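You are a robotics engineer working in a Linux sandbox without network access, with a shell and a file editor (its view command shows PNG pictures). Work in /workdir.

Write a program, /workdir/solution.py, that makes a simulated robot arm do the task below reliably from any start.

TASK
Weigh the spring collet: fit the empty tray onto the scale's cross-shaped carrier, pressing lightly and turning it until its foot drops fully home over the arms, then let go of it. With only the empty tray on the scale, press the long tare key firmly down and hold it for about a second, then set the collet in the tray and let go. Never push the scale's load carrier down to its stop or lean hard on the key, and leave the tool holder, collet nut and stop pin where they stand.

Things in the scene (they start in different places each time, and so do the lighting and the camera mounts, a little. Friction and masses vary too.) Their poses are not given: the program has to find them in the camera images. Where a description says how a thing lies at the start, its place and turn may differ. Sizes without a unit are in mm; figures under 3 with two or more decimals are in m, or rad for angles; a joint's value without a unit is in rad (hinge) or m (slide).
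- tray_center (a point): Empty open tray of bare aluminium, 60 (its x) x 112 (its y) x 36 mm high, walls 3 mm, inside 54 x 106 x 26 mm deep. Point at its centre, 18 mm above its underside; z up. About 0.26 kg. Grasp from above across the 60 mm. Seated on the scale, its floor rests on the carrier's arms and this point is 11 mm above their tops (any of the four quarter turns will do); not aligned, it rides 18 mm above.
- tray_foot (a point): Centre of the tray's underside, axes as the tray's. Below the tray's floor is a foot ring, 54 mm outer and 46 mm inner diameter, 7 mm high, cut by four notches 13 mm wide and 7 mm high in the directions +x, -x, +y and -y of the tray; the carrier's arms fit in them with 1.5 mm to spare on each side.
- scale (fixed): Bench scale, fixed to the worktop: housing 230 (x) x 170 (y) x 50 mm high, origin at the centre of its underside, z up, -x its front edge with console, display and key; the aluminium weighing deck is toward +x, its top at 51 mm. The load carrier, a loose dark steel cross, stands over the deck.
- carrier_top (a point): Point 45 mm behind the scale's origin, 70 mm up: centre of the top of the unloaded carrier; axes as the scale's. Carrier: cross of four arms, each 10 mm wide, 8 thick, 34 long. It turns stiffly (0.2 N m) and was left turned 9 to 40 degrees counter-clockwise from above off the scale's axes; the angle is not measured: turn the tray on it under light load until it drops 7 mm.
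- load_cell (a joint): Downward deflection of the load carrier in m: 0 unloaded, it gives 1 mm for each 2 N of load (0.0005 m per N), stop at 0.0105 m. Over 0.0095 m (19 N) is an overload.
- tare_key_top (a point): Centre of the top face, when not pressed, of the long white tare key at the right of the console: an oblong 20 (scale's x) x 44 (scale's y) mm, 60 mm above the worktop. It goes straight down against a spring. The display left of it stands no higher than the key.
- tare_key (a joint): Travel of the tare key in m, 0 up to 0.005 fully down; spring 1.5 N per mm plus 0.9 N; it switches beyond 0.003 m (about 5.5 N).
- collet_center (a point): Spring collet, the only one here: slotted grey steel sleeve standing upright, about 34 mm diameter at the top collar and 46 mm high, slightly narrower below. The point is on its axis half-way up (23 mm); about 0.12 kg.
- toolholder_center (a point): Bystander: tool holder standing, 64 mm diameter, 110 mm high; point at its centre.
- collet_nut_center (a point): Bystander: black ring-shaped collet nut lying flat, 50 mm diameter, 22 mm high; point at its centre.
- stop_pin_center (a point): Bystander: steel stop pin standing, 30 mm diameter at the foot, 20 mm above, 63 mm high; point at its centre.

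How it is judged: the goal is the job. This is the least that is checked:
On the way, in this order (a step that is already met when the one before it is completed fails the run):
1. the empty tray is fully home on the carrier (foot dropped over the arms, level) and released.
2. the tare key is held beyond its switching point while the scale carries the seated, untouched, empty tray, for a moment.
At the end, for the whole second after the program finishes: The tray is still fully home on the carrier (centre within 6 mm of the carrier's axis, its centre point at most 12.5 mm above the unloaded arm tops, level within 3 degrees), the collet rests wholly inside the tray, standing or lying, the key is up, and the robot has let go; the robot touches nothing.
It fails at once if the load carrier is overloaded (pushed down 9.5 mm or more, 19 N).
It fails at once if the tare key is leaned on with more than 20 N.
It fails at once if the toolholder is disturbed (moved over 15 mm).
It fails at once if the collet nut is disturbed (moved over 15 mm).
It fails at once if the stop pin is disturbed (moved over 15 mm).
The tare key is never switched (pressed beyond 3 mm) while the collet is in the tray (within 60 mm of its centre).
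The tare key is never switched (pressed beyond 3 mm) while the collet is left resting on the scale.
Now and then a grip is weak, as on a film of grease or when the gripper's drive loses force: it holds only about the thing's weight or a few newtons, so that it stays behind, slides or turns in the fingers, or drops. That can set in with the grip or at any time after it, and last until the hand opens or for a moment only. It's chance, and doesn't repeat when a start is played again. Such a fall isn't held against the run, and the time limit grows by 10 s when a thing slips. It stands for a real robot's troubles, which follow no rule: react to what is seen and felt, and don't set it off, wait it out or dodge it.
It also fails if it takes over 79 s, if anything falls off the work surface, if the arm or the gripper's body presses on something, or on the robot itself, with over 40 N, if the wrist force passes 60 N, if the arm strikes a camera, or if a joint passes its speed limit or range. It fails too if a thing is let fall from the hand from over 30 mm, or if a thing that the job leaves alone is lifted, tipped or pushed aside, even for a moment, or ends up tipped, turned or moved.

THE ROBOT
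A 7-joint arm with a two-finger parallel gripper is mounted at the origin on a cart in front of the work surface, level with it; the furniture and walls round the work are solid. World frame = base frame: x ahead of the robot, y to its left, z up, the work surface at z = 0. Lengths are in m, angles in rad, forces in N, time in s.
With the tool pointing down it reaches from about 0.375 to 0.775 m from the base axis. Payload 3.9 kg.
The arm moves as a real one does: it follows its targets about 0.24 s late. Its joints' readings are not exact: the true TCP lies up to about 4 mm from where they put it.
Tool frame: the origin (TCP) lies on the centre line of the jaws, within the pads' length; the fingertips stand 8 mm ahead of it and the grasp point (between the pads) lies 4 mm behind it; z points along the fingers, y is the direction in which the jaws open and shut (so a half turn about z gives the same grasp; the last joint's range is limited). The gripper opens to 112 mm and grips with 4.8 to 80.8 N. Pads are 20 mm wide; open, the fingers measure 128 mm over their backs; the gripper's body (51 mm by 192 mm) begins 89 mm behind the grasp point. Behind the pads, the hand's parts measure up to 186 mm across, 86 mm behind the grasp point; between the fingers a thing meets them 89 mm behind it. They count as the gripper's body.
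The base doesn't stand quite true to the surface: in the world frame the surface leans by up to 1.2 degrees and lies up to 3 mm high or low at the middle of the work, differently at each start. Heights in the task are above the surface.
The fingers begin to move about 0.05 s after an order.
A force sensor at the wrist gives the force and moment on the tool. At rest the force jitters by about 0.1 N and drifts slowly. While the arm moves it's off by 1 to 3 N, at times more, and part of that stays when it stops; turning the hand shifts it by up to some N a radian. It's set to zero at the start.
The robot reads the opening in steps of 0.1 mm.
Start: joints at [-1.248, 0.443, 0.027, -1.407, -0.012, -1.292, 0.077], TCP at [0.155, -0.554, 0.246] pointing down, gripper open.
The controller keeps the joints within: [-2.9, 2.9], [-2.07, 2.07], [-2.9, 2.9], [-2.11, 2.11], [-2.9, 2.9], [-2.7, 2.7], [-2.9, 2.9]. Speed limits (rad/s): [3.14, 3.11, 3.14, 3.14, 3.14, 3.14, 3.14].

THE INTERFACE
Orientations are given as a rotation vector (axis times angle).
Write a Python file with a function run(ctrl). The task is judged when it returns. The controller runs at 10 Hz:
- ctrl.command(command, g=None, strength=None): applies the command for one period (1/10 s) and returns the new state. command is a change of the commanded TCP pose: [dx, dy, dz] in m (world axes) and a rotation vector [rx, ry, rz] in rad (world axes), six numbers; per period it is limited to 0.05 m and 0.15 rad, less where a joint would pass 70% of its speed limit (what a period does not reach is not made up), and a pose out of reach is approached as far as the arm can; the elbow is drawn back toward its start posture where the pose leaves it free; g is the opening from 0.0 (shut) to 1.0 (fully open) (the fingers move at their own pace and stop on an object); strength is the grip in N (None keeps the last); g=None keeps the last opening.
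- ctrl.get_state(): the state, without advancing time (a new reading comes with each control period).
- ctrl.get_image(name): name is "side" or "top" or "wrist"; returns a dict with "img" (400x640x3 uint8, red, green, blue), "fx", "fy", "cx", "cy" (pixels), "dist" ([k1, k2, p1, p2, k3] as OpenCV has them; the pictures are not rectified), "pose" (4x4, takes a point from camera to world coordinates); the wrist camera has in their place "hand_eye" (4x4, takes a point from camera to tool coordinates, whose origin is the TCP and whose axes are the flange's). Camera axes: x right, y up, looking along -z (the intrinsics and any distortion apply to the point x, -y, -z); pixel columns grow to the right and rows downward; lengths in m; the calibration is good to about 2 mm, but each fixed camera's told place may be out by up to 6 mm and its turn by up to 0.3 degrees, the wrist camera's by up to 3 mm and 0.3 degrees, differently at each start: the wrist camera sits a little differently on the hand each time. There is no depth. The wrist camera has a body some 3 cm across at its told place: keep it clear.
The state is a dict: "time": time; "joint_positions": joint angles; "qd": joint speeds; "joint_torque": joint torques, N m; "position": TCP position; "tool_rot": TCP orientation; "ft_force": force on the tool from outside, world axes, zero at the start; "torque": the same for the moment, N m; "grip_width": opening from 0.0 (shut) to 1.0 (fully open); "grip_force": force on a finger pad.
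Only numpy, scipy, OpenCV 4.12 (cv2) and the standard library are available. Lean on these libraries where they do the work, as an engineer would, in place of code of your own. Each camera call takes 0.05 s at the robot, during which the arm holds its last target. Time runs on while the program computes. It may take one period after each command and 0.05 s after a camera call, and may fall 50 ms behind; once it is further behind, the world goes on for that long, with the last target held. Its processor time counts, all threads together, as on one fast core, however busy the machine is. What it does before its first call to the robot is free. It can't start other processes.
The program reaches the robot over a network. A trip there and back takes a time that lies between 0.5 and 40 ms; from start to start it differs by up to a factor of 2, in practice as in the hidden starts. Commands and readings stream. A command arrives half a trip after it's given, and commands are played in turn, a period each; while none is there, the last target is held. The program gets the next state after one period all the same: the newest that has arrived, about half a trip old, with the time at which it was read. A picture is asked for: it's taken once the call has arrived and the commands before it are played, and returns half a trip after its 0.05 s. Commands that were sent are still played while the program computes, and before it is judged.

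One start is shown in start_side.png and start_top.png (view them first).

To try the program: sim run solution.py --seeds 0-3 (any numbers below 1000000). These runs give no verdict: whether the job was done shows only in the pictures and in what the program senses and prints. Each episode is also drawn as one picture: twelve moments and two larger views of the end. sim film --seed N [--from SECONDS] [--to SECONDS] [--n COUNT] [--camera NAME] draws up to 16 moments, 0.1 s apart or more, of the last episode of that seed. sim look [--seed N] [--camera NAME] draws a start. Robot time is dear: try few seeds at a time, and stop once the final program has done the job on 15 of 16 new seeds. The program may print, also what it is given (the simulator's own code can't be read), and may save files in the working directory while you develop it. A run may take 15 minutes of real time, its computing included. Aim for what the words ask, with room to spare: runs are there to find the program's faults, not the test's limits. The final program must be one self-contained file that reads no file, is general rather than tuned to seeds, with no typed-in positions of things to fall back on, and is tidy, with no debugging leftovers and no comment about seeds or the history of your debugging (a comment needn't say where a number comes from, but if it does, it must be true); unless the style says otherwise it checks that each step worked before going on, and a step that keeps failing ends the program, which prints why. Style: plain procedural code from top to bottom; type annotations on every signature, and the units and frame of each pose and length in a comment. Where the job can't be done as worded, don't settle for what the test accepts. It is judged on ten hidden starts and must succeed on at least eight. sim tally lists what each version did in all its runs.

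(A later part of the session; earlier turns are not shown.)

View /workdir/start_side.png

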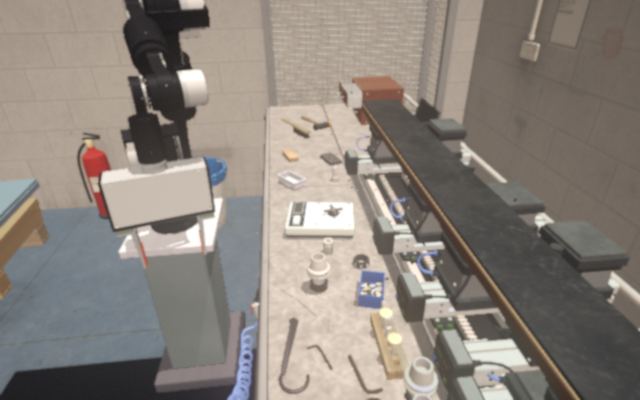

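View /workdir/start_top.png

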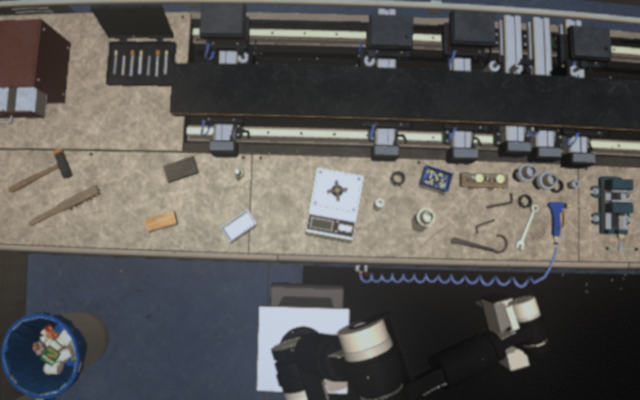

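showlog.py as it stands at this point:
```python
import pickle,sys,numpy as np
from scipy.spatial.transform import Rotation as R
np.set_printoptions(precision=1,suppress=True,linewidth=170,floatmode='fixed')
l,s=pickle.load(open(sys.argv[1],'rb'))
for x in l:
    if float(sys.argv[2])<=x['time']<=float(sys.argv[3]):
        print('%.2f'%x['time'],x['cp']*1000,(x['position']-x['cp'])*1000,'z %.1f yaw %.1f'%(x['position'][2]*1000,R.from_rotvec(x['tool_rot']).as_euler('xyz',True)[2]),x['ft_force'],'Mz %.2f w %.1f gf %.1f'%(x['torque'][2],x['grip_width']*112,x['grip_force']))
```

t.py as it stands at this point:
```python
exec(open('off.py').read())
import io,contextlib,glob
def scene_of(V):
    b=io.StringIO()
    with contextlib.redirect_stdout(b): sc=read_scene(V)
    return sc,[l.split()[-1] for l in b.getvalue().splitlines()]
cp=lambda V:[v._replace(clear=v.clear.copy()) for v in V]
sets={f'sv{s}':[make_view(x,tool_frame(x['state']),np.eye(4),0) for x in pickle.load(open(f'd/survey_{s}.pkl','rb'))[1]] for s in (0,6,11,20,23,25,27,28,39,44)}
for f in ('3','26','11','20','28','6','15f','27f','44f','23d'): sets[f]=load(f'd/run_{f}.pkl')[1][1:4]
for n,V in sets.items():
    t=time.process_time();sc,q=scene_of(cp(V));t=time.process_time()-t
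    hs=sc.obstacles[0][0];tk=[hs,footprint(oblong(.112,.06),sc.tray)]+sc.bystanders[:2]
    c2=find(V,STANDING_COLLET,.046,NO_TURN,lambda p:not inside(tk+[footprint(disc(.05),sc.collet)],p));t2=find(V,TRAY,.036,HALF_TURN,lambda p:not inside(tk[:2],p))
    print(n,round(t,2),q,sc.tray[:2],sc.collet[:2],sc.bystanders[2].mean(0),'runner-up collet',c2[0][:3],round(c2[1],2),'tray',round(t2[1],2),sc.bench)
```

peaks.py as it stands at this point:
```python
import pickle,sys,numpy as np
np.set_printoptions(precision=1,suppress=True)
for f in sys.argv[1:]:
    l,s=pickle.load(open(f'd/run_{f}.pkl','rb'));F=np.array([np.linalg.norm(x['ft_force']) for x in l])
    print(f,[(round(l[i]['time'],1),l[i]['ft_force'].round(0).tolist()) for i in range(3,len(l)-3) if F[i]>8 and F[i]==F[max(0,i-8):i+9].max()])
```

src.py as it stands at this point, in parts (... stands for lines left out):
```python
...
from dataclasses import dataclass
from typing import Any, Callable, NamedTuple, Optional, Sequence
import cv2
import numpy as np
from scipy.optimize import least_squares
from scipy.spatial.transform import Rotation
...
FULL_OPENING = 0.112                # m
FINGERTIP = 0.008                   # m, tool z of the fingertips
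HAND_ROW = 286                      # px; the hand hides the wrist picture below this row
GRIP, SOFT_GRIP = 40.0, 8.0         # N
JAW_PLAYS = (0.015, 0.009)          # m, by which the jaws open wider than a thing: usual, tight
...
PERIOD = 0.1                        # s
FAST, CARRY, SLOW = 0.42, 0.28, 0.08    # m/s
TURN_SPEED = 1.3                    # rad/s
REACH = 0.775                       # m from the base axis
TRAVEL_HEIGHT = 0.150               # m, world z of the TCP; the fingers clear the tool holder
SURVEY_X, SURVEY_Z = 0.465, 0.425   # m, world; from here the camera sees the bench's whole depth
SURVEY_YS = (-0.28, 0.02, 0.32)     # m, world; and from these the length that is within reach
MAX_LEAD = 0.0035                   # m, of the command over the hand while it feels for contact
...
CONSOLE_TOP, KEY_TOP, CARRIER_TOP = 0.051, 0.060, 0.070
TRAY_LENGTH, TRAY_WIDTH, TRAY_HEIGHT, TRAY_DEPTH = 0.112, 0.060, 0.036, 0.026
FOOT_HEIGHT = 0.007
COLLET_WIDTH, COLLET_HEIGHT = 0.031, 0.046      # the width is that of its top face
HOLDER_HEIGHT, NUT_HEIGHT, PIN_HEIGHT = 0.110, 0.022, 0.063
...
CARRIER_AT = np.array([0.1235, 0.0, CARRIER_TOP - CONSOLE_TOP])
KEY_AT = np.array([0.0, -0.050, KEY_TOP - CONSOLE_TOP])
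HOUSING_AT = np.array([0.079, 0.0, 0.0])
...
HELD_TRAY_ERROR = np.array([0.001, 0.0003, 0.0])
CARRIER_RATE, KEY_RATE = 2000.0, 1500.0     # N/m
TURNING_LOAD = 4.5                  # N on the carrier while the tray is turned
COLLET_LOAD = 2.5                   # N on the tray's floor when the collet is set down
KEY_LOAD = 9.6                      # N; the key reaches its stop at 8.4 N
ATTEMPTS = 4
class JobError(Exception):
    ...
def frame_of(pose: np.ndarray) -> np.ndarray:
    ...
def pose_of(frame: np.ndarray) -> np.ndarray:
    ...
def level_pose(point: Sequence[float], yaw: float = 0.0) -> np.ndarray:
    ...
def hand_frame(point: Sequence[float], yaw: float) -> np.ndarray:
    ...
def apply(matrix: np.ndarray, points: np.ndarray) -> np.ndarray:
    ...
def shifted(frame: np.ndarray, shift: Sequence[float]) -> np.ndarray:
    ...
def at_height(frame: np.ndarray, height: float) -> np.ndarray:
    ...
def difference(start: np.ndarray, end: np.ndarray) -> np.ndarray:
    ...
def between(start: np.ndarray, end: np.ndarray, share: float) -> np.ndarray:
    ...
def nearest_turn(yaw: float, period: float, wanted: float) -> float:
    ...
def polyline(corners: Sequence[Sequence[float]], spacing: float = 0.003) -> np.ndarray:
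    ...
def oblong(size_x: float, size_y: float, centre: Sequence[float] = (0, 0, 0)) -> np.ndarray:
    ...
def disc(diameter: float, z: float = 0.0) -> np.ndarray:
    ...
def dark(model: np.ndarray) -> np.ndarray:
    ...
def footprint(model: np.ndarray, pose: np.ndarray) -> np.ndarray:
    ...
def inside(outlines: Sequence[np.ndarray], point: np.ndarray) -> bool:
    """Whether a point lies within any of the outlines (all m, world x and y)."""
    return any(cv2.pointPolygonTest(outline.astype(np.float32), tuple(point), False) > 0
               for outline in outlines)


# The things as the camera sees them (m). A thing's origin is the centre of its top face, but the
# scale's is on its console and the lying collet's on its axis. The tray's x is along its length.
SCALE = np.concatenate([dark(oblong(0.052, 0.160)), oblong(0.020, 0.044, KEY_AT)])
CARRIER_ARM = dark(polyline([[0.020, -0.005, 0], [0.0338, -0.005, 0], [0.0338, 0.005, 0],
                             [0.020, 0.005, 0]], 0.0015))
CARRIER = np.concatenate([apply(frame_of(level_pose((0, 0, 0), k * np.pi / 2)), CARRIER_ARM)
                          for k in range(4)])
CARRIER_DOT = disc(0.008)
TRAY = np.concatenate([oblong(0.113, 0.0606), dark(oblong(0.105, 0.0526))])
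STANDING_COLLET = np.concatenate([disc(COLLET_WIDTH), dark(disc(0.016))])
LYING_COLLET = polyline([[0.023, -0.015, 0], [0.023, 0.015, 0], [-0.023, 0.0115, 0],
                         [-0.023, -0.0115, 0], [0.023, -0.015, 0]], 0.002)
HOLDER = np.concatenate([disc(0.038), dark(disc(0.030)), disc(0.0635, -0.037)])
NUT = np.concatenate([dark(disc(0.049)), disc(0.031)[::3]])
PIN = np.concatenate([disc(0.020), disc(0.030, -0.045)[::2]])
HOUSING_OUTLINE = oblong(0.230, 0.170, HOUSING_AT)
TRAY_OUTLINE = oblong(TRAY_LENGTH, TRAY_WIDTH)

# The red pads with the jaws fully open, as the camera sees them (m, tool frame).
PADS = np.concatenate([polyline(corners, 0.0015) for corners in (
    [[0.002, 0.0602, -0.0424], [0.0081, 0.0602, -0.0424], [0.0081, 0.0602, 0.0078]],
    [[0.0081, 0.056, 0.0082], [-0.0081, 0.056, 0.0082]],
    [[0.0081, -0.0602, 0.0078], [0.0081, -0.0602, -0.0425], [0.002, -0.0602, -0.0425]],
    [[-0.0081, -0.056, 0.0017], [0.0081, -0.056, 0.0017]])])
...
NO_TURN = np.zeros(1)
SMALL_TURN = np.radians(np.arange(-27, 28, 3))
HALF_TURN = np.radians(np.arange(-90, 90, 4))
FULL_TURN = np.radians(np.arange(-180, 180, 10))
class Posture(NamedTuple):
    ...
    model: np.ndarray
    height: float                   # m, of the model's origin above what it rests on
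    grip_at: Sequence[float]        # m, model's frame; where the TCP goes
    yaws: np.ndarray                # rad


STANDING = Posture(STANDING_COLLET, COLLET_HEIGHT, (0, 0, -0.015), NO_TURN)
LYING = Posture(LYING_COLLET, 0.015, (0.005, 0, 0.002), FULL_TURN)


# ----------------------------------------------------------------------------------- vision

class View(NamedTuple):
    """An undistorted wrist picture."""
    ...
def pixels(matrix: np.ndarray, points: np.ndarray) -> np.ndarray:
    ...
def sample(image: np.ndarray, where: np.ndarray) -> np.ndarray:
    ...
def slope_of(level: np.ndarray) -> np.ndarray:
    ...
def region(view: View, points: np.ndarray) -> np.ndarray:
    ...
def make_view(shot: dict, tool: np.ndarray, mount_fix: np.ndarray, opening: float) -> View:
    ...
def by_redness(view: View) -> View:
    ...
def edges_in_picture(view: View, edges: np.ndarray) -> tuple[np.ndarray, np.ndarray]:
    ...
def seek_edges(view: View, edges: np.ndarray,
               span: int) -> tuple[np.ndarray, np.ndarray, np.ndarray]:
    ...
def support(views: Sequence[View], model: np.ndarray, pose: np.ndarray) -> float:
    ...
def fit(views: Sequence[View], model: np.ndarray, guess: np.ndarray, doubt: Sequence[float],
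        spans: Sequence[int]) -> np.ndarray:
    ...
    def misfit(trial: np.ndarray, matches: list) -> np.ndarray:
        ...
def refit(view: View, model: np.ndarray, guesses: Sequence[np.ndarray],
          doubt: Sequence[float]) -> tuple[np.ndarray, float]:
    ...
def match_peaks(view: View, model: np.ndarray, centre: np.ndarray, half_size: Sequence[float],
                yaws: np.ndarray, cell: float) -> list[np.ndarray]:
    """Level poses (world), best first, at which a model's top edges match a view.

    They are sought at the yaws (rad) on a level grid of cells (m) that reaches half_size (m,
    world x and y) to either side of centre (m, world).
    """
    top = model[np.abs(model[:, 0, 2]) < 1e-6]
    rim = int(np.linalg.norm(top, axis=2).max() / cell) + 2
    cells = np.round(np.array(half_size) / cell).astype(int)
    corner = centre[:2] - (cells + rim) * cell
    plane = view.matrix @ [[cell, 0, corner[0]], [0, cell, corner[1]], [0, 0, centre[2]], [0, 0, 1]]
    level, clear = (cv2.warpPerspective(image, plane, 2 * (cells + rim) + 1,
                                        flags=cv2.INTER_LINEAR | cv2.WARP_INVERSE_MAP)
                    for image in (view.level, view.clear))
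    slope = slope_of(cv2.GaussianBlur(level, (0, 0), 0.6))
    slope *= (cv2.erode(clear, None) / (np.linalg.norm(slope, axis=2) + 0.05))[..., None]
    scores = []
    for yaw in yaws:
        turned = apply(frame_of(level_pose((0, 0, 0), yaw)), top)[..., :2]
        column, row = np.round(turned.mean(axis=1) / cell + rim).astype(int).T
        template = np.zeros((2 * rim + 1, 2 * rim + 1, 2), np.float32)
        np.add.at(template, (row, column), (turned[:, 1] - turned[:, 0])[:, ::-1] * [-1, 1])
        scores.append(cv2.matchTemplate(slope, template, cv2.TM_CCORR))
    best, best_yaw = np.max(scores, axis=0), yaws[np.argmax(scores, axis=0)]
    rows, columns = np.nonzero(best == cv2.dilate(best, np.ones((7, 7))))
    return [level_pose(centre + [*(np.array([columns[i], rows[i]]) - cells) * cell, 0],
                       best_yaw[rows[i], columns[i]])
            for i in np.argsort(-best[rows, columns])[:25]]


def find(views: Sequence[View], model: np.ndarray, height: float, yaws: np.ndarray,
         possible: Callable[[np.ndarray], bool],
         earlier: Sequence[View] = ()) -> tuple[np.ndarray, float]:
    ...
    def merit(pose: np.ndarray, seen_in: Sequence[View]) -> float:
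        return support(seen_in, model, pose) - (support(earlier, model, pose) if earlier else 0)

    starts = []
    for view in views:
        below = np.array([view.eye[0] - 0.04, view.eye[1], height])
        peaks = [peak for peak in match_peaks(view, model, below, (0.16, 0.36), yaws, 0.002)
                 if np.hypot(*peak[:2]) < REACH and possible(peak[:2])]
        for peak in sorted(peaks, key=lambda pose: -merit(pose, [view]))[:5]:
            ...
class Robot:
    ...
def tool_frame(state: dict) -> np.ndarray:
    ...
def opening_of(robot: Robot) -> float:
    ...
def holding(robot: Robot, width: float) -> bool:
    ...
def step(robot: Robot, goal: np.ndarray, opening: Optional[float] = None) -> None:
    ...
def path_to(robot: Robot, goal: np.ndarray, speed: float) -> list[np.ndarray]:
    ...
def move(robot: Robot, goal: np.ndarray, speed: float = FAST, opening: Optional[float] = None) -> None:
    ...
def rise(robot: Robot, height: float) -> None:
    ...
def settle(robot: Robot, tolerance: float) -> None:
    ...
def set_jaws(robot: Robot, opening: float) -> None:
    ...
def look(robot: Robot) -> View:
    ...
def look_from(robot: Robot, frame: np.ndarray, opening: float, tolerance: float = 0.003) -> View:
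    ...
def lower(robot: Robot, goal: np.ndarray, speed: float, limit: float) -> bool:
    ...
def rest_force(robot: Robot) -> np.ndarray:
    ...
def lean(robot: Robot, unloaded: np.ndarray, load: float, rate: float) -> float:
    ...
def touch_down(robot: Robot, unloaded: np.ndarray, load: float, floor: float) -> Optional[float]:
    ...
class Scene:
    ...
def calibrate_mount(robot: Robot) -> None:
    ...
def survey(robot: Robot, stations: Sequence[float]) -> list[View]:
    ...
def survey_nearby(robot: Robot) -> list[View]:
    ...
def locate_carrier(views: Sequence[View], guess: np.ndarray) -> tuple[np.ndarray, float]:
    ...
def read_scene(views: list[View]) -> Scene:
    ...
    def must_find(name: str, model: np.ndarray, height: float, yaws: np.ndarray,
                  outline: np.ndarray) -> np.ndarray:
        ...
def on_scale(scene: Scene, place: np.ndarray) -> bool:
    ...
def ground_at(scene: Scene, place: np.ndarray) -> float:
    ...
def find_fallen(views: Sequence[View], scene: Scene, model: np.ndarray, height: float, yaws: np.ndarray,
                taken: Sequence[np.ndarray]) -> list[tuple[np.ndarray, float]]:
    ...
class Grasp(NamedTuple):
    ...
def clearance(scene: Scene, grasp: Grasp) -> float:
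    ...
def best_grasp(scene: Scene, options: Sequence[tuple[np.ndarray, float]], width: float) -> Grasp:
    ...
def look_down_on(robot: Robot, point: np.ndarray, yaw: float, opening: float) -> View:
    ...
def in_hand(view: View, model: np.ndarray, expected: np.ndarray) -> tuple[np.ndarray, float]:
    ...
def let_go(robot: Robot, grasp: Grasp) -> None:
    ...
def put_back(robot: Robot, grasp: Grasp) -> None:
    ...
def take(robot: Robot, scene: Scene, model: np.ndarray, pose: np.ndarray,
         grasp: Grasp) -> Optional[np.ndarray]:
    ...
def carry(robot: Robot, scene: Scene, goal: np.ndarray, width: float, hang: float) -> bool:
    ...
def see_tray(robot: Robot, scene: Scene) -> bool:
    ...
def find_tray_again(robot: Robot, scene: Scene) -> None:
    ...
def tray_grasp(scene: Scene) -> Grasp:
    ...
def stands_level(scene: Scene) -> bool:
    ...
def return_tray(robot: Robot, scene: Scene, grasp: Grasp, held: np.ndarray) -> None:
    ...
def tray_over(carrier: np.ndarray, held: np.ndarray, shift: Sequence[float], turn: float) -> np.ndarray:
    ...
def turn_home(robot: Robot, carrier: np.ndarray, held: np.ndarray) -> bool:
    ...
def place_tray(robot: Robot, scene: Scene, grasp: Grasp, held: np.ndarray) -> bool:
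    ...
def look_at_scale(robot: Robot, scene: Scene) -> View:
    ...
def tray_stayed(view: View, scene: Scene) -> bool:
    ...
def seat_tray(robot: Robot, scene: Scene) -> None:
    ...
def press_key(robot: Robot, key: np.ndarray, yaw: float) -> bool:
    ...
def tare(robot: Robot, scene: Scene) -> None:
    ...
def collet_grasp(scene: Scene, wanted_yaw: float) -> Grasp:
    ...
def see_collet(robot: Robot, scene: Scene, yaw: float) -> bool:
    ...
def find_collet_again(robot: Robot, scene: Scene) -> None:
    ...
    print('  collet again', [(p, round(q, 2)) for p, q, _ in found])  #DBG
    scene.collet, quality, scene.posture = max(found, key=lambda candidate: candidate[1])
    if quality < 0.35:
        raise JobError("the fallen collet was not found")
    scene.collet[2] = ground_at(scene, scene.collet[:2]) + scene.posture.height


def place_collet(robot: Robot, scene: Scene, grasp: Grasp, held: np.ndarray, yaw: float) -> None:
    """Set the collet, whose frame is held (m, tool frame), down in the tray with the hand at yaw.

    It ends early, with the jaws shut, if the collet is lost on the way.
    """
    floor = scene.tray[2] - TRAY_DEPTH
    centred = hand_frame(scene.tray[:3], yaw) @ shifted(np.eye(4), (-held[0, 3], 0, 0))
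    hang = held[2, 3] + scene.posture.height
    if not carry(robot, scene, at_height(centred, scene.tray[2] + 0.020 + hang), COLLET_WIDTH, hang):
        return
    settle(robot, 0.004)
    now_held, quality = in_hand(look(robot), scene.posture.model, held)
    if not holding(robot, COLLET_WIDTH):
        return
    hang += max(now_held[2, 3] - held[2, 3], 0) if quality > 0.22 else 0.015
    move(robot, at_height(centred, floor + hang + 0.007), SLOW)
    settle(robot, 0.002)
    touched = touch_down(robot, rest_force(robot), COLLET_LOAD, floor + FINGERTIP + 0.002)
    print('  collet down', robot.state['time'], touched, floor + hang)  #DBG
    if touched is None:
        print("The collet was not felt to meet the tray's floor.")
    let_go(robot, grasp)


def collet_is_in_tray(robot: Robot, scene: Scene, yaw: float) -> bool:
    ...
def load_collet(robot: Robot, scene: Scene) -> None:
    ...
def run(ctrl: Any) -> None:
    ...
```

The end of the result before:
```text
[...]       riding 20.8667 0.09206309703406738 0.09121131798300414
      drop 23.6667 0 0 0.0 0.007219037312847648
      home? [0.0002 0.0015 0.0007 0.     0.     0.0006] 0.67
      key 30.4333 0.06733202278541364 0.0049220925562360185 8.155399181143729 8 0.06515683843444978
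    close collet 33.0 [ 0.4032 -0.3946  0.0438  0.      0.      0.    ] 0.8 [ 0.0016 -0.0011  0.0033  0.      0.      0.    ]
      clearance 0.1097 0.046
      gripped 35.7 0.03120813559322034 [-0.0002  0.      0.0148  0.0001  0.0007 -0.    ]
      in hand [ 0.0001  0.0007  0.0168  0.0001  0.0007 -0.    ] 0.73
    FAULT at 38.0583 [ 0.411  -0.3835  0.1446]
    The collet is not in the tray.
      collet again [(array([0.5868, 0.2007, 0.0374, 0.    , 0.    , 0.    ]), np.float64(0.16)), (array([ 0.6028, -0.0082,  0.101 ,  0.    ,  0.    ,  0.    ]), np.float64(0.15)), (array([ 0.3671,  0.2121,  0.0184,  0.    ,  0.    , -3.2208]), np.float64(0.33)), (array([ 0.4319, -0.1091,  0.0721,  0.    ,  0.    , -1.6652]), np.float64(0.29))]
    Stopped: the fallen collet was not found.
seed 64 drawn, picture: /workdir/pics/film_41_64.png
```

```bash
cd /workdir && cat > t6.py <<'E'
exec(open('off.py').read())
o=[]
for f,idx in (('61f',[-2,-1]),('64f',[-2,-1]),('60f',[-4,-3,-2,-1])):
    l,V,fix=load(f'd/run_{f}.pkl')
    for i in idx: o.append(crop(V[i],None,None,(0,0,640,330),1.15,f'{f} {i} {V[i].tool[:3,3]}'))
sheet(o,2)
E
python3 t6.py; python3 showlog.py d/run_60f.pkl 53 56.2
```

View /workdir/m.png

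```text
53.04 [539.9  34.5 114.1] [ 1.8 -2.0 16.4] z 130.5 yaw -43.7 [ 0.9  0.3 -1.1] Mz 0.01 w 30.4 gf 39.9
53.14 [539.9  34.5 106.3] [ 2.1 -1.1 18.7] z 125.0 yaw -43.7 [ 0.4  0.3 -1.0] Mz 0.00 w 30.4 gf 39.9
53.24 [539.9  34.5  99.8] [ 1.1 -0.7 17.7] z 117.5 yaw -43.6 [ 0.3  0.6 -2.3] Mz 0.01 w 30.4 gf 39.9
53.34 [539.9  34.5  95.9] [ 1.0 -0.3 15.0] z 110.9 yaw -43.6 [-1.6  2.0  9.8] Mz 0.01 w 30.4 gf 40.1
53.44 [539.9  34.5  94.6] [ 1.2  0.0 10.7] z 105.4 yaw -43.5 [-1.9  2.7  8.8] Mz 0.01 w 30.4 gf 40.1
53.54 [539.9  34.5  94.6] [-0.6  0.4  5.1] z 99.7 yaw -43.6 [-2.6  3.1 -0.6] Mz 0.01 w 30.4 gf 40.2
53.64 [539.9  34.5  94.6] [-0.6  0.2  2.3] z 97.0 yaw -43.5 [-2.4  2.9  1.4] Mz -0.00 w 30.4 gf 40.2
53.74 [539.9  34.5  94.6] [-0.4  0.1  1.5] z 96.1 yaw -43.5 [-2.7  2.8  2.2] Mz 0.01 w 30.4 gf 40.2
53.84 [539.9  34.5  94.6] [-0.3 -0.0  1.2] z 95.8 yaw -43.6 [-3.3  3.2  2.5] Mz 0.01 w 30.4 gf 40.2
53.94 [539.9  34.5  94.5] [-0.3 -0.1  1.1] z 95.6 yaw -43.6 [-3.5  3.2  2.8] Mz -0.00 w 30.4 gf 40.2
54.04 [539.9  34.5  94.5] [-0.2 -0.1  1.0] z 95.5 yaw -43.6 [-3.4  3.5  3.2] Mz -0.00 w 30.4 gf 40.2
54.14 [539.9  34.5  91.7] [-0.1 -0.2  3.6] z 95.3 yaw -43.6 [-3.4  3.7  3.5] Mz -0.01 w 30.4 gf 40.2
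54.24 [539.9  34.5  91.4] [ 0.0 -0.3  3.2] z 94.7 yaw -43.6 [-3.3  3.4  4.0] Mz 0.00 w 30.4 gf 40.2
54.34 [539.9  34.5  93.6] [ 0.4 -0.4  0.1] z 93.7 yaw -43.6 [-3.6  3.1  4.9] Mz 0.01 w 30.4 gf 40.2
54.44 [539.9  34.5  93.2] [ 0.4 -0.4  0.4] z 93.6 yaw -43.6 [-2.9  3.2  4.9] Mz 0.00 w 30.4 gf 40.2
54.54 [539.9  34.5  93.0] [ 0.3 -0.4  0.6] z 93.6 yaw -43.6 [-2.2  3.2  3.9] Mz 0.01 w 30.4 gf 40.2
54.64 [539.9  34.5  92.6] [ 0.3 -0.4  1.1] z 93.6 yaw -43.6 [-1.4  3.1  3.3] Mz 0.01 w 30.4 gf 40.2
54.74 [539.9  34.5  89.8] [ 0.3 -0.4  3.8] z 93.6 yaw -43.6 [-1.7  2.8  2.8] Mz 0.01 w 30.4 gf 40.2
54.84 [539.9  34.5  89.8] [ 0.5 -0.6  3.3] z 93.1 yaw -43.6 [-2.3  2.5  5.7] Mz 0.01 w 30.4 gf 40.1
54.94 [539.9  34.5  93.0] [ 0.7 -0.8 -0.8] z 92.2 yaw -43.6 [-2.4  2.2  6.2] Mz 0.01 w 30.4 gf 40.1
55.04 [539.9  34.5  92.3] [ 0.7 -0.9 -0.2] z 92.1 yaw -43.6 [-1.6  2.5  5.8] Mz 0.02 w 30.4 gf 40.1
55.14 [539.9  34.5  92.0] [ 0.6 -0.8  0.1] z 92.2 yaw -43.6 [-0.8  2.3  5.2] Mz 0.00 w 30.4 gf 40.1
55.24 [539.9  34.5  92.0] [ 0.6 -1.0  0.2] z 92.2 yaw -43.6 [0.3 0.5 0.1] Mz 0.01 w 33.1 gf 0.0
55.34 [539.9  34.5  92.0] [ 0.6 -1.4  0.2] z 92.2 yaw -43.6 [ 0.2  0.4 -0.3] Mz 0.01 w 43.1 gf 0.0
55.44 [539.9  34.5  92.0] [ 0.4 -1.0  0.2] z 92.2 yaw -43.6 [ 0.2  0.5 -0.3] Mz 0.00 w 45.7 gf 0.0
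55.54 [539.9  34.5  92.0] [ 0.3 -0.7  0.1] z 92.2 yaw -43.6 [ 0.3  0.3 -0.3] Mz 0.01 w 45.9 gf 0.0
55.64 [539.9  34.5  96.8] [ 0.3 -0.6 -4.6] z 92.2 yaw -43.6 [ 0.3  0.2 -0.1] Mz 0.00 w 46.0 gf 0.0
55.74 [539.9  34.5 111.2] [ -0.9  -0.6 -19.0] z 92.2 yaw -43.6 [ 0.3  0.3 -0.1] Mz 0.00 w 46.0 gf 0.0
55.84 [539.9  34.5 130.5] [ -3.1  -0.8 -35.5] z 95.0 yaw -43.6 [ 0.1  0.5 -1.7] Mz 0.01 w 46.0 gf 0.0
55.94 [539.9  34.5 144.9] [ -2.1  -0.7 -38.0] z 106.9 yaw -43.6 [ 0.4  0.6 -1.1] Mz 0.00 w 46.0 gf 0.0
56.04 [539.9  34.5 149.7] [ -0.5  -0.4 -26.9] z 122.8 yaw -43.6 [ 0.1  1.0 -0.1] Mz 0.01 w 46.0 gf 0.0
56.14 [539.6  34.8 154.5] [  0.3  -0.5 -18.7] z 135.8 yaw -43.6 [0.2 0.5 0.4] Mz 0.01 w 48.7 gf 0.0
```

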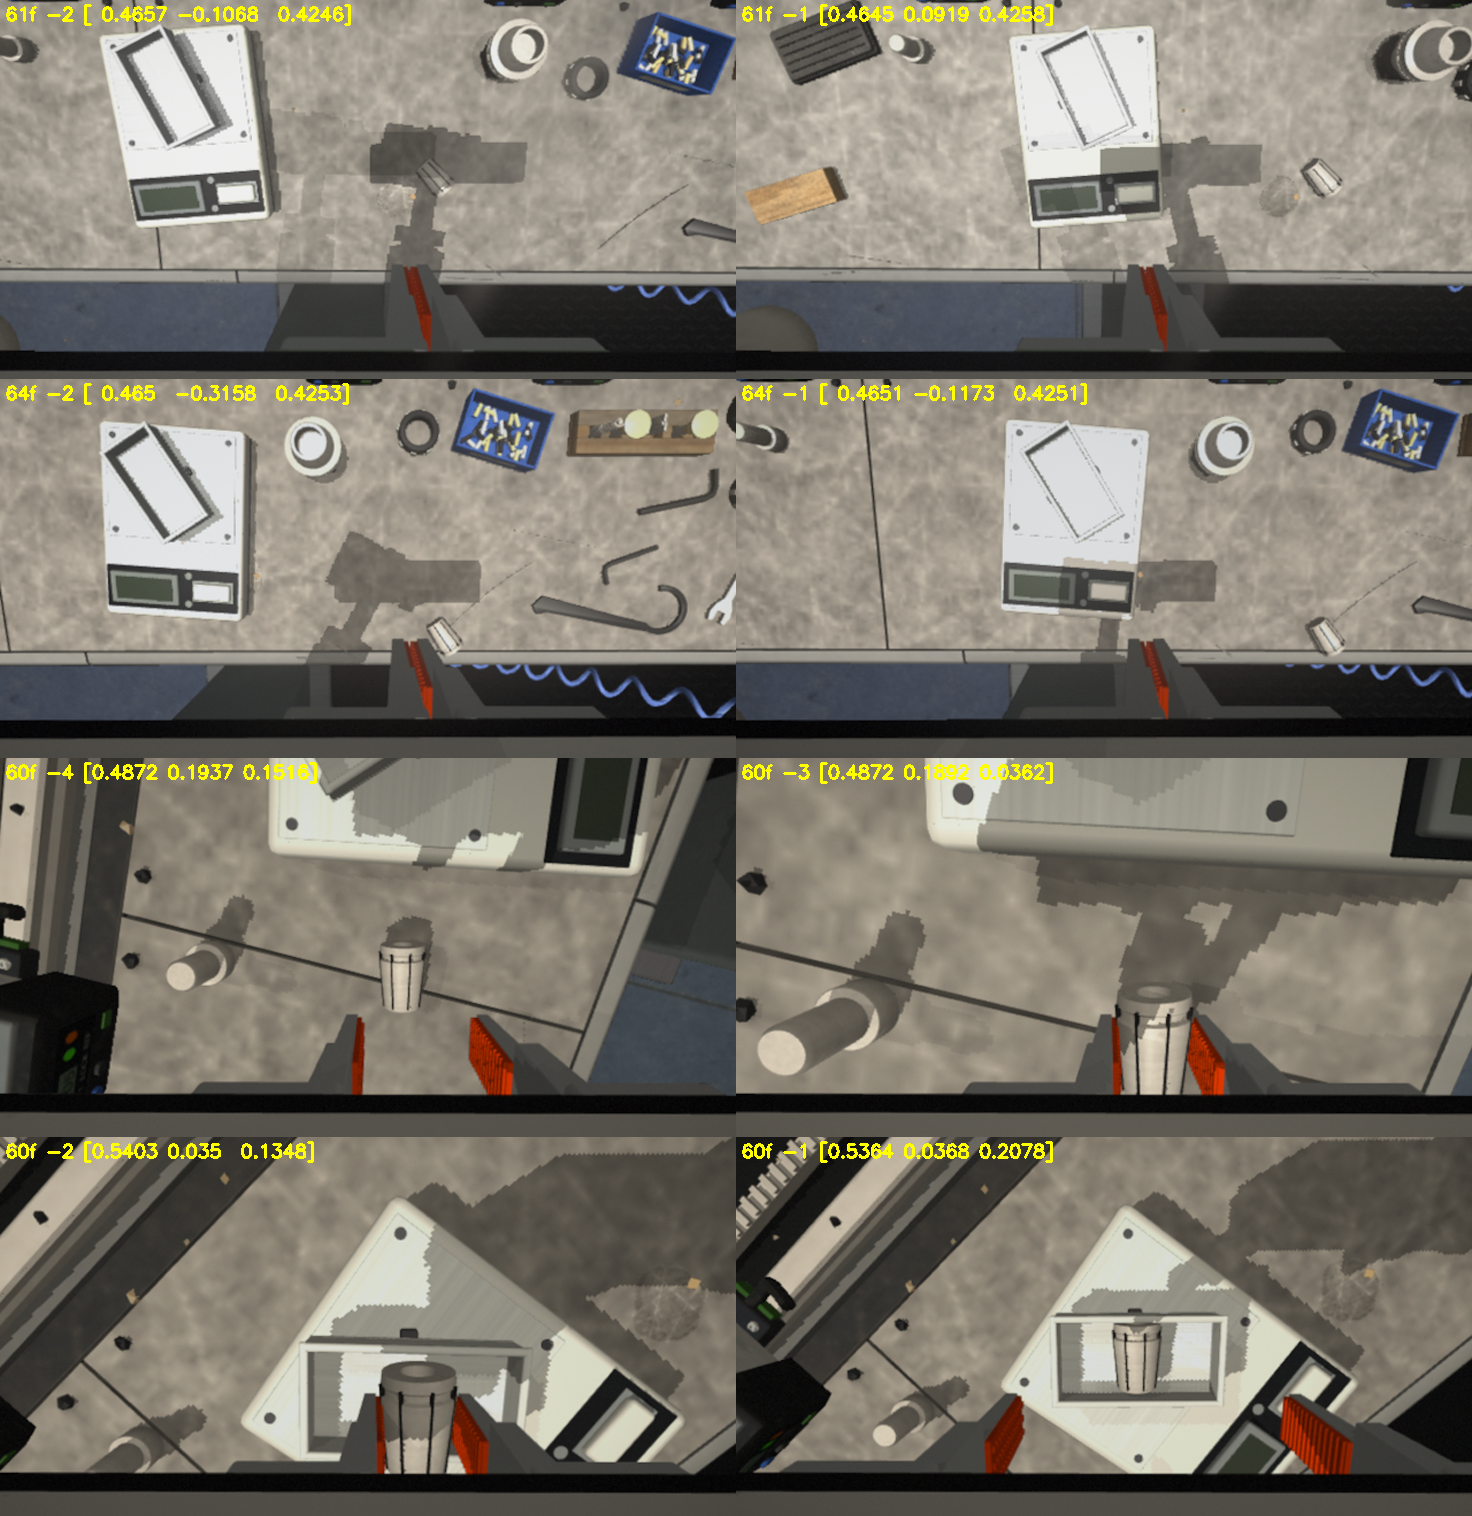

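```bash
cd /workdir && cat > t7.py <<'E'
exec(open('t.py').read().split('sets=')[0])
truth={'3f':(.5284,-.2057),'20d':(.5624,.1389),'23d':(.5334,-.1447),'60f':(.487,.194),'61f':None,'64f':None}
D={}
for f in truth:
    l,V,fix=load(f'd/run_{f}.pkl');sc,_=scene_of(V[1:4])
    W=[v for v in V[4:] if v.eye[2]>.55][:2] if f[-1]=='f' else V[-2:]
    if f[-1]=='f':
        sc.tray=sc.carrier+[0,0,.029,0,0,0];sc.background.append(V[7])
    D[f]=(W,sc)
def unproj(v,u,z):
    H=v.matrix@np.array([[1,0,0],[0,1,0],[0,0,z],[0,0,1]]);p=np.linalg.solve(H,[*u,1]);return p[:2]/p[2]
truth['61f']=unproj(D['61f'][0][1],((1322-736)/1.15,177/1.15),.012);truth['64f']=unproj(D['64f'][0][1],((1327-736)/1.15,(636-379)/1.15),.012)
if __name__=='__main__':
  o=[]
  for f,(W,sc) in D.items():
    z=ground_at(sc,np.array(truth[f]))+.015
    for rw in (0,.8):
        L=[v._replace(reversed_worth=rw) for v in W]
        best=max(((support(L,LYING_COLLET,p),p) for p in (level_pose((truth[f][0]+dx,truth[f][1]+dy,z),y) for dx in np.linspace(-.004,.004,5) for dy in np.linspace(-.004,.004,5) for y in FULL_TURN)),key=lambda a:a[0])
        p=fit(L,LYING_COLLET,best[1],(.01,.01,.002,0,0,.1),(3,2));print(f,rw,p,round(support(L,LYING_COLLET,p),2),[round(support([v],LYING_COLLET,p),2) for v in L])
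    for v in W:
        u,w=pixels(v.matrix,p[:3]).astype(int);u=np.clip(u,30,609);o.append(crop(v,LYING_COLLET,p,(u-30,w-30,u+30,w+30),5,f))
  sheet(o,4)
E
python3 t7.py
```

View /workdir/m.png

```text
3f 0 [ 0.5285 -0.2066  0.0126  0.      0.     -0.404 ] 0.74 [np.float64(0.76), np.float64(0.73)]
3f 0.8 [ 0.5284 -0.2066  0.0124  0.      0.     -0.4046] 0.76 [np.float64(0.78), np.float64(0.74)]
20d 0 [ 0.5637  0.1424  0.0167  0.      0.     -0.6037] 0.68 [np.float64(0.66), np.float64(0.71)]
20d 0.8 [ 0.5637  0.1424  0.0166  0.      0.     -0.6022] 0.72 [np.float64(0.69), np.float64(0.74)]
23d 0 [ 0.5334 -0.1447  0.0177  0.      0.      0.4719] 0.8 [np.float64(0.78), np.float64(0.83)]
23d 0.8 [ 0.5334 -0.1447  0.0177  0.      0.      0.4697] 0.81 [np.float64(0.78), np.float64(0.84)]
60f 0 [ 0.4868  0.1944  0.0194  0.      0.     -1.3338] 0.72 [np.float64(0.63), np.float64(0.81)]
60f 0.8 [ 0.4868  0.1944  0.0193  0.      0.     -1.3323] 0.74 [np.float64(0.67), np.float64(0.81)]
61f 0 [ 0.4681 -0.1727  0.0086  0.      0.     -2.3737] 0.59 [np.float64(0.6), np.float64(0.58)]
61f 0.8 [ 0.4683 -0.1727  0.0089  0.      0.     -2.3595] 0.65 [np.float64(0.63), np.float64(0.66)]
64f 0 [ 0.3559 -0.3949  0.0078  0.      0.     -2.611 ] 0.67 [np.float64(0.78), np.float64(0.61)]
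64f 0.8 [ 0.3557 -0.395   0.0085  0.      0.     -2.615 ] 0.7 [np.float64(0.8), np.float64(0.64)]
```

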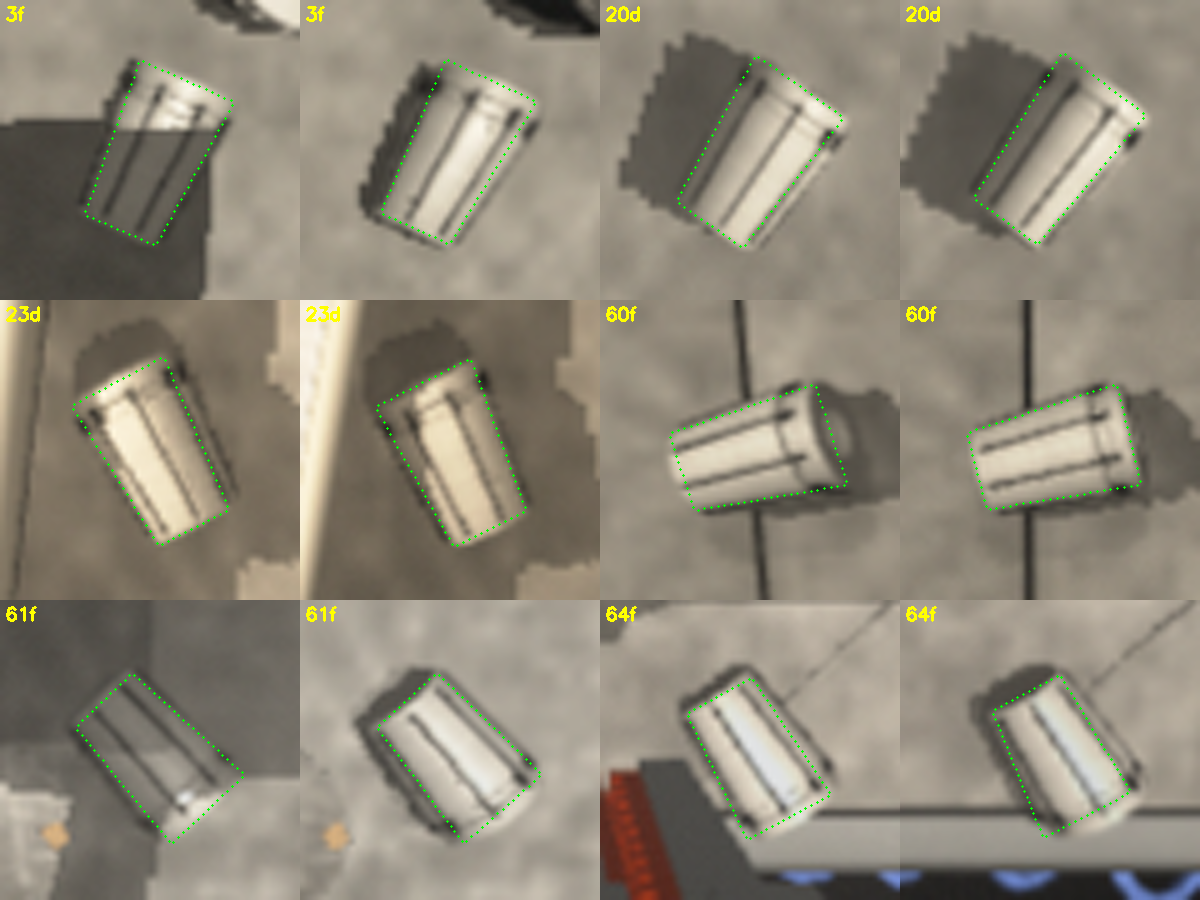

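```bash
cd /workdir && sed -i 's/columns\])\[:25\]\]/columns])[:200]]/; s/for peak in sorted(peaks, key=lambda pose: -merit(pose, \[view\]))\[:5\]:/for peak in sorted(peaks[:30], key=lambda pose: -merit(pose, [view]))[:5]:/' src.py && cat > t8.py <<'E'
__name__='x';exec(open('t7.py').read())
for f,(W,sc) in D.items():
    survey_nearby=lambda r:W
    t=time.process_time();b=io.StringIO()
    with contextlib.redirect_stdout(b):
      try: find_collet_again(None,sc)
      except JobError as e: pass
    import re
    print(f,round(time.process_time()-t,2),sc.collet[:3],truth[f],re.findall(r'float64\(([-\d.]+)',b.getvalue()))
    for v in W:
        P=match_peaks(v,LYING_COLLET,np.array([v.eye[0]-.04,v.eye[1],.015]),(.16,.36),FULL_TURN,.002)
        P=[p for p in P if not on_scale(sc,p[:2])]
        print('   ',[(i,round(support([v],LYING_COLLET,p),2),round(support(sc.background,LYING_COLLET,p),2)) for i,p in enumerate(P) if np.linalg.norm(p[:2]-truth[f])<.012])
E
python3 t8.py | sed 's/np.float64//g'
cat > t9.py <<'E'
exec(open('t.py').read().split('sets=')[0])
for f in ('60f','63f','60','61','62','63','62f','15f','11','20'):
    l,V,fix=load(f'd/run_{f}.pkl');sc,_=scene_of(V[1:4])
    for v in V[4:]:
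        if .08<np.linalg.norm(v.tool[:2,3]-sc.carrier[:2])<.11 and v.tool[2,3]<.135:
            c,q=locate_carrier([v],sc.carrier)
            if q>.7: best=c
    tray=best+[0,0,.029,0,0,0]
    if support([V[-1]],TRAY,tray+[0,0,0,0,0,np.pi/2])>support([V[-1]],TRAY,tray): tray[5]+=np.pi/2
    for v in V[-2:]:
        p,q=refit(v,TRAY,[tray],(.005,.005,.001,0,0,.05));print(f,(p-tray)[:3]@frame_of(tray)[:3,:3],round(q,2),end='  ')
    print()
E
python3 t9.py
```

```text
3f 1.15 [ 0.5284 -0.2057  0.0075] (0.5284, -0.2057) ['0.24', '0.18', '0.72', '0.23']
    [(8, (0.7), (0.03))]
    [(1, (0.7), (0.02)), (15, (0.51), (0.03))]
20d 1.1 [0.5624 0.1389 0.0146] (0.5624, 0.1389) ['0.25', '0.21', '0.52', '0.26']
    [(0, (0.63), (0.02))]
    [(0, (0.54), (0.04))]
23d 1.1 [ 0.5334 -0.1447  0.0159] (0.5334, -0.1447) ['0.3', '0.16', '0.78', '0.28']
    [(0, (0.68), (0.02))]
    [(1, (0.78), (0.02))]
60f 1.13 [0.487  0.194  0.0178] (0.487, 0.194) ['0.3', '0.2', '0.74', '0.23']
    [(0, (0.74), (0.02)), (30, (0.43), (0.01)), (55, (0.37), (0.13)), (127, (0.4), (0.07))]
    [(0, (0.77), (0.03)), (16, (0.52), (0.02)), (21, (0.45), (0.03))]
61f 1.08 [ 0.4677 -0.1729  0.0067] [ 0.4695 -0.1697] ['0.22', '0.14', '0.53', '0.29']
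    [(13, (0.57), (0.03))]
    [(19, (0.48), (0.05))]
64f 1.12 [0.6425 0.2092 0.0154] [ 0.3583 -0.3962] ['0.2', '0.16', '0.33', '0.29']
    [(109, (0.76), (0.04))]
    [(25, (0.5), (0.04)), (40, (0.29), (0.11))]
60f [ 0.0002 -0.0006  0.0009] 0.69  60f [-0.0001 -0.0026  0.0007] 0.74  
63f [ 0.0001 -0.0023  0.0006] 0.77  63f [ 0.0003 -0.0022  0.0002] 0.83  
60 [ 0.0012 -0.0009  0.0011] 0.68  60 [ 0.0006 -0.0007  0.0005] 0.76  
61 [ 0.0004 -0.0009  0.0008] 0.69  61 [ 0.0001 -0.0009  0.0002] 0.77  
62 [ 0.0001 -0.0012  0.0014] 0.67  62 [ 0.0002 -0.0002 -0.0003] 0.65  
63 [ 0.     -0.0021  0.0008] 0.77  63 [-0.     -0.002  -0.0001] 0.82  
62f [-0.0001 -0.0017  0.0015] 0.69  62f [ 0.     -0.0006 -0.0001] 0.62  
15f [ 0.0007 -0.0022  0.0015] 0.75  15f [ 0.0013 -0.0007  0.0009] 0.86  
11 [0.0005 0.0007 0.0018] 0.75  11 [0.0008 0.0009 0.0005] 0.9  
20 [-0.0001 -0.0026  0.0029] 0.75  20 [ 0.0003 -0.0016  0.0012] 0.89
```

```bash
cd /workdir && python3 - <<'E'
s=open('src.py').read()
def rep(a,b):
    global s
    assert s.count(a)==1,(s.count(a),a)
    s=s.replace(a,b)
rep('''LYING_COLLET = polyline([[0.023, -0.015, 0], [0.023, 0.015, 0], [-0.023, 0.0115, 0],
                         [-0.023, -0.0115, 0], [0.023, -0.015, 0]], 0.002)
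''','''LYING_COLLET = polyline([[x, -radius * np.cos(angle), abs(radius) * np.sin(angle)]
                         for x, radius in ((0.023, 0.015), (-0.023, -0.0115))
                         for angle in np.linspace(0, np.pi, 7)] + [[0.023, -0.015, 0]])
''')
rep("top = model[np.abs(model[:, 0, 2]) < 1e-6]","top = model[model[:, 0, 2] > -0.001]")
rep("columns])[:200]]","columns])[:150]]")
rep("sorted(peaks[:30], key","sorted(peaks, key")
open('src.py','w').write(s)
E
python3 t8.py | sed 's/np.float64//g'; python3 t.py | cut -c1-110
cat > t10.py <<'E'
exec(open('off.py').read())
l,V,fix=load('d/run_60f.pkl')
p,q=refit(V[-4],LYING_COLLET,[np.array([.4862,.1943,.018,0,0,-1.3343])],(.01,.01,.001,0,0,.1));print(p,q)
e=np.linalg.inv(hand_frame((.4872,.1892,.0205),-1.3343))@frame_of(p)
print(e[:3,3]);in_hand(V[-3],LYING_COLLET,e);in_hand(V[-2],LYING_COLLET,e)
E
python3 t10.py
```

```text
3f 1.19 [ 0.5272 -0.2062  0.0074] (0.5284, -0.2057) ['0.2', '0.18', '0.64', '0.24']
    [(8, (0.6), (0.03))]
    [(1, (0.48), (0.02))]
20d 1.11 [0.5631 0.1427 0.0146] (0.5624, 0.1389) ['0.25', '0.21', '0.59', '0.24']
    [(0, (0.48), (0.02))]
    [(0, (0.45), (0.03)), (1, (0.41), (0.02))]
23d 1.08 [ 0.5332 -0.1446  0.0159] (0.5334, -0.1447) ['0.3', '0.16', '0.77', '0.31']
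    [(0, (0.65), (0.02))]
    [(1, (0.75), (0.02))]
60f 1.18 [0.487  0.1939 0.0178] (0.487, 0.194) ['0.3', '0.2', '0.73', '0.19']
    [(0, (0.47), (0.02)), (27, (0.3), (0.04)), (51, (0.4), (0.13))]
    [(0, (0.75), (0.03)), (16, (0.43), (0.07)), (22, (0.47), (0.04))]
61f 1.17 [ 0.4668 -0.1735  0.0066] [ 0.4695 -0.1697] ['0.22', '0.14', '0.42', '0.27']
    [(20, (0.36), (0.03))]
    [(23, (0.3), (0.05))]
64f 1.14 [ 0.3471 -0.3997  0.0098] [ 0.3583 -0.3962] ['0.2', '0.16', '0.25', '0.24']
    []
    [(18, (0.35), (0.08)), (39, (0.26), (0.12))]
sv0 2.04 ['0.96', '0.8', '0.82', '0.72', '0.73', '0.84'] [0.5368 0.3335] [ 0.4794 -0.2012] [0.6003 0.2683] run
sv6 1.97 ['0.96', '0.68', '0.85', '0.78', '0.66', '0.85'] [ 0.3826 -0.3788] [0.4552 0.3416] [0.5801 0.2687] ru
sv11 1.98 ['0.96', '0.88', '0.86', '0.69', '0.77', '0.93'] [ 0.4082 -0.4309] [0.4134 0.3786] [0.6127 0.3191] r
sv20 1.94 ['0.96', '0.69', '0.81', '0.7', '0.73', '0.87'] [ 0.4204 -0.3676] [0.472  0.3369] [0.6113 0.2829] ru
sv23 1.92 ['0.96', '0.84', '0.81', '0.72', '0.77', '0.93'] [0.4787 0.2316] [ 0.3661 -0.3077] [0.6295 0.2551] r
sv25 1.92 ['0.97', '0.84', '0.85', '0.62', '0.79', '0.93'] [ 0.4885 -0.2538] [0.4455 0.2607] [0.5852 0.2663] r
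sv27 1.93 ['0.96', '0.78', '0.83', '0.63', '0.68', '0.84'] [ 0.4501 -0.2351] [0.5614 0.2101] [0.606  0.2507] r
sv28 1.88 ['0.96', '0.8', '0.84', '0.7', '0.72', '0.8'] [0.5596 0.3849] [ 0.4023 -0.2455] [0.6161 0.2967] runn
sv39 2.05 ['0.96', '0.77', '0.79', '0.75', '0.68', '0.87'] [ 0.4032 -0.2251] [0.4911 0.4011] [0.5805 0.249 ] r
sv44 2.03 ['0.96', '0.87', '0.83', '0.68', '0.78', '0.92'] [0.5444 0.2826] [ 0.5131 -0.2988] [0.6194 0.2392] r
3 2.05 ['0.95', '0.71', '0.77', '0.78', '0.7', '0.69'] [0.5537 0.2483] [ 0.4874 -0.2374] [0.6053 0.314 ] runne
26 2.02 ['0.96', '0.7', '0.82', '0.76', '0.78', '0.83'] [ 0.5216 -0.2684] [0.414  0.2783] [0.6207 0.2665] runn
11 2.04 ['0.96', '0.9', '0.8', '0.71', '0.77', '0.94'] [ 0.4078 -0.4329] [0.4157 0.3797] [0.6148 0.3195] runne
20 2.01 ['0.96', '0.79', '0.8', '0.76', '0.73', '0.87'] [ 0.4184 -0.3665] [0.4721 0.3372] [0.6113 0.2832] runn
28 1.99 ['0.96', '0.79', '0.83', '0.75', '0.65', '0.85'] [0.5578 0.3838] [ 0.4012 -0.2467] [0.6141 0.2953] run
6 2.03 ['0.96', '0.7', '0.81', '0.77', '0.69', '0.86'] [ 0.3819 -0.378 ] [0.4559 0.3429] [0.5808 0.2696] runne
15f 2.04 ['0.96', '0.71', '0.8', '0.75', '0.64', '0.85'] [0.3701 0.3036] [ 0.5742 -0.2828] [0.613  0.2632] run
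27f 2.06 ['0.96', '0.75', '0.81', '0.71', '0.67', '0.82'] [ 0.4495 -0.2333] [0.5612 0.2123] [0.6061 0.2531] ru
44f 2.09 ['0.96', '0.86', '0.81', '0.71', '0.79', '0.92'] [0.5446 0.2809] [ 0.5136 -0.3012] [0.6196 0.237 ] ru
23d 2.14 ['0.94', '0.84', '0.82', '0.71', '0.79', '0.9'] [0.4794 0.2322] [ 0.3689 -0.3053] [0.6304 0.2555] run
[ 0.4867  0.1924  0.0175  0.      0.     -1.3295] 0.8449803406531818
[-0.0032 -0.0003  0.003 ]
  in hand [-0.0021  0.0004 -0.0009  0.     -0.      0.0064] 0.61
  in hand [-0.0031 -0.0002 -0.0046  0.      0.      0.0083] 0.7
```

```bash
cd /workdir && python3 - <<'E'
s=open('src.py').read()
def rep(a,b):
    global s
    assert s.count(a)==1,(s.count(a),a)
    s=s.replace(a,b)
rep('''LYING_COLLET = polyline([[x, -radius * np.cos(angle), abs(radius) * np.sin(angle)]
                         for x, radius in ((0.023, 0.015), (-0.023, -0.0115))
                         for angle in np.linspace(0, np.pi, 7)] + [[0.023, -0.015, 0]])
''','''LYING_COLLET = polyline([[0.023, -0.015, 0], [0.023, 0.015, 0], [-0.023, 0.0115, 0],
                         [-0.023, -0.0115, 0], [0.023, -0.015, 0]], 0.002)
''')
rep("top = model[model[:, 0, 2] > -0.001]","top = model[np.abs(model[:, 0, 2]) < 1e-6]")
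rep("Posture(LYING_COLLET, 0.015, (0.005, 0, 0.002), FULL_TURN)","Posture(LYING_COLLET, 0.024, (0.003, 0, -0.007), FULL_TURN)")
rep('''# scale's is on its console and the lying collet's on its axis. The tray's x is along its length.''',
'''# scale's is on its console and the lying collet's a little above its axis. The tray's x and the
# lying collet's are along their lengths.''')
a=s.index('    floor = scene.tray[2] - TRAY_DEPTH');b=s.index("    touched = touch_down(robot, rest_force(robot), COLLET_LOAD")
s=s[:a]+'''    def centred(tray: np.ndarray, collet: np.ndarray, height: float) -> np.ndarray:
        return hand_frame((*tray[:2], height), yaw) @ shifted(np.eye(4), (-collet[0, 3], 0, 0))

    floor = scene.tray[2] - TRAY_DEPTH
    hang = held[2, 3] + scene.posture.height
    above = centred(scene.tray, held, scene.tray[2] + 0.020 + hang)
    if not carry(robot, scene, above, COLLET_WIDTH, hang):
        return
    settle(robot, 0.004)
    view = look(robot)
    tray, _ = refit(view, TRAY, [scene.tray], (0.003, 0.003, 0.001, 0, 0, 0.05))
    now_held, quality = in_hand(view, scene.posture.model, held)
    if not holding(robot, COLLET_WIDTH):
        return
    if quality > 0.22:
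        held, hang = now_held, max(hang, now_held[2, 3] + scene.posture.height)
    else:
        hang += 0.015               # it may have slid to the fingertips
    if scene.posture is LYING:      # it only just fits across the tray, so it is felt in
        hang += TRAY_DEPTH
    move(robot, centred(tray, held, floor + hang + 0.007), SLOW)
    settle(robot, 0.002)
'''+s[b:]
open('src.py','w').write(s)
E
sed -i 's/\[\.4862,\.1943,\.018,/[.4862,.1943,.027,/' t10.py; python3 t10.py;python3 t8.py | sed 's/np.float64//g'; grep -n "def place_collet" -A42 src.py
```

```text
[ 0.4872  0.193   0.0265  0.      0.     -1.3346] 0.7913051298809781
[-0.0037 -0.0009 -0.006 ]
  in hand [-0.0049  0.001   0.0019 -0.      0.     -0.0023] 0.42
  in hand [-0.0051  0.0011  0.0019 -0.     -0.     -0.0028] 0.42
3f 1.24 [ 0.5285 -0.205   0.0165] (0.5284, -0.2057) ['0.19', '0.18', '0.71', '0.29']
    [(8, (0.7), (0.03))]
    [(1, (0.7), (0.02)), (15, (0.51), (0.03))]
20d 1.16 [0.5593 0.1371 0.0236] (0.5624, 0.1389) ['0.25', '0.21', '0.49', '0.29']
    [(0, (0.63), (0.02))]
    [(0, (0.54), (0.04))]
23d 1.13 [ 0.5331 -0.1444  0.0249] (0.5334, -0.1447) ['0.3', '0.16', '0.78', '0.35']
    [(0, (0.68), (0.02))]
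    [(1, (0.78), (0.02))]
60f 1.21 [0.4871 0.1939 0.0268] (0.487, 0.194) ['0.3', '0.2', '0.75', '0.23']
    [(0, (0.74), (0.02)), (30, (0.43), (0.01)), (55, (0.37), (0.13))]
    [(0, (0.77), (0.03)), (16, (0.52), (0.02)), (21, (0.45), (0.03))]
61f 1.21 [ 0.4686 -0.1717  0.0157] [ 0.4695 -0.1697] ['0.22', '0.14', '0.58', '0.29']
    [(13, (0.57), (0.03))]
    [(19, (0.48), (0.05))]
64f 1.19 [ 0.3573 -0.3881  0.0181] [ 0.3583 -0.3962] ['0.2', '0.16', '0.54', '0.29']
    []
    [(25, (0.5), (0.04)), (40, (0.29), (0.11))]
1039:def place_collet(robot: Robot, scene: Scene, grasp: Grasp, held: np.ndarray, yaw: float) -> None:
1040-    """Set the collet, whose frame is held (m, tool frame), down in the tray with the hand at yaw.
1041-
1042-    It ends early, with the jaws shut, if the collet is lost on the way.
1043-    """
1044-    def centred(tray: np.ndarray, collet: np.ndarray, height: float) -> np.ndarray:
1045-        return hand_frame((*tray[:2], height), yaw) @ shifted(np.eye(4), (-collet[0, 3], 0, 0))
1046-
1047-    floor = scene.tray[2] - TRAY_DEPTH
1048-    hang = held[2, 3] + scene.posture.height
1049-    above = centred(scene.tray, held, scene.tray[2] + 0.020 + hang)
1050-    if not carry(robot, scene, above, COLLET_WIDTH, hang):
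1051-        return
1052-    settle(robot, 0.004)
1053-    view = look(robot)
1054-    tray, _ = refit(view, TRAY, [scene.tray], (0.003, 0.003, 0.001, 0, 0, 0.05))
1055-    now_held, quality = in_hand(view, scene.posture.model, held)
1056-    if not holding(robot, COLLET_WIDTH):
1057-        return
1058-    if quality > 0.22:
1059-        held, hang = now_held, max(hang, now_held[2, 3] + scene.posture.height)
1060-    else:
1061-        hang += 0.015               # it may have slid to the fingertips
1062-    if scene.posture is LYING:      # it only just fits across the tray, so it is felt in
1063-        hang += TRAY_DEPTH
1064-    move(robot, centred(tray, held, floor + hang + 0.007), SLOW)
1065-    settle(robot, 0.002)
1066-    touched = touch_down(robot, rest_force(robot), COLLET_LOAD, floor + FINGERTIP + 0.002)
1067-    print('  collet down', robot.state['time'], touched, floor + hang)  #DBG
1068-    if touched is None:
1069-        print("The collet was not felt to meet the tray's floor.")
1070-    let_go(robot, grasp)
1071-
1072-
1073-def collet_is_in_tray(robot: Robot, scene: Scene, yaw: float) -> bool:
1074-    """Look into the tray, hand at yaw (rad): does the collet stand or lie in it?"""
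1075-    rise(robot, TRAVEL_HEIGHT)
1076-    view = look_from(robot, hand_frame(scene.tray[:3] + [0, 0, 0.11], yaw), FULL_OPENING)
1077-    guess = level_pose(scene.tray[:3] + [0, 0, COLLET_HEIGHT - TRAY_DEPTH])
1078-    standing, quality = refit(view, STANDING_COLLET, [guess], (0.01, 0.01, 0.002, 0, 0, 0))
1079-    # However it lies, its slots show as thin dark lines, of which the empty tray has none.
1080-    within = region(view, apply(frame_of(scene.tray), oblong(0.096, 0.044, (0, 0, -0.010))[:, 0]))
1081-    slots = view.level < 0.8 * cv2.morphologyEx(view.level, cv2.MORPH_CLOSE, np.ones((5, 5)))
```

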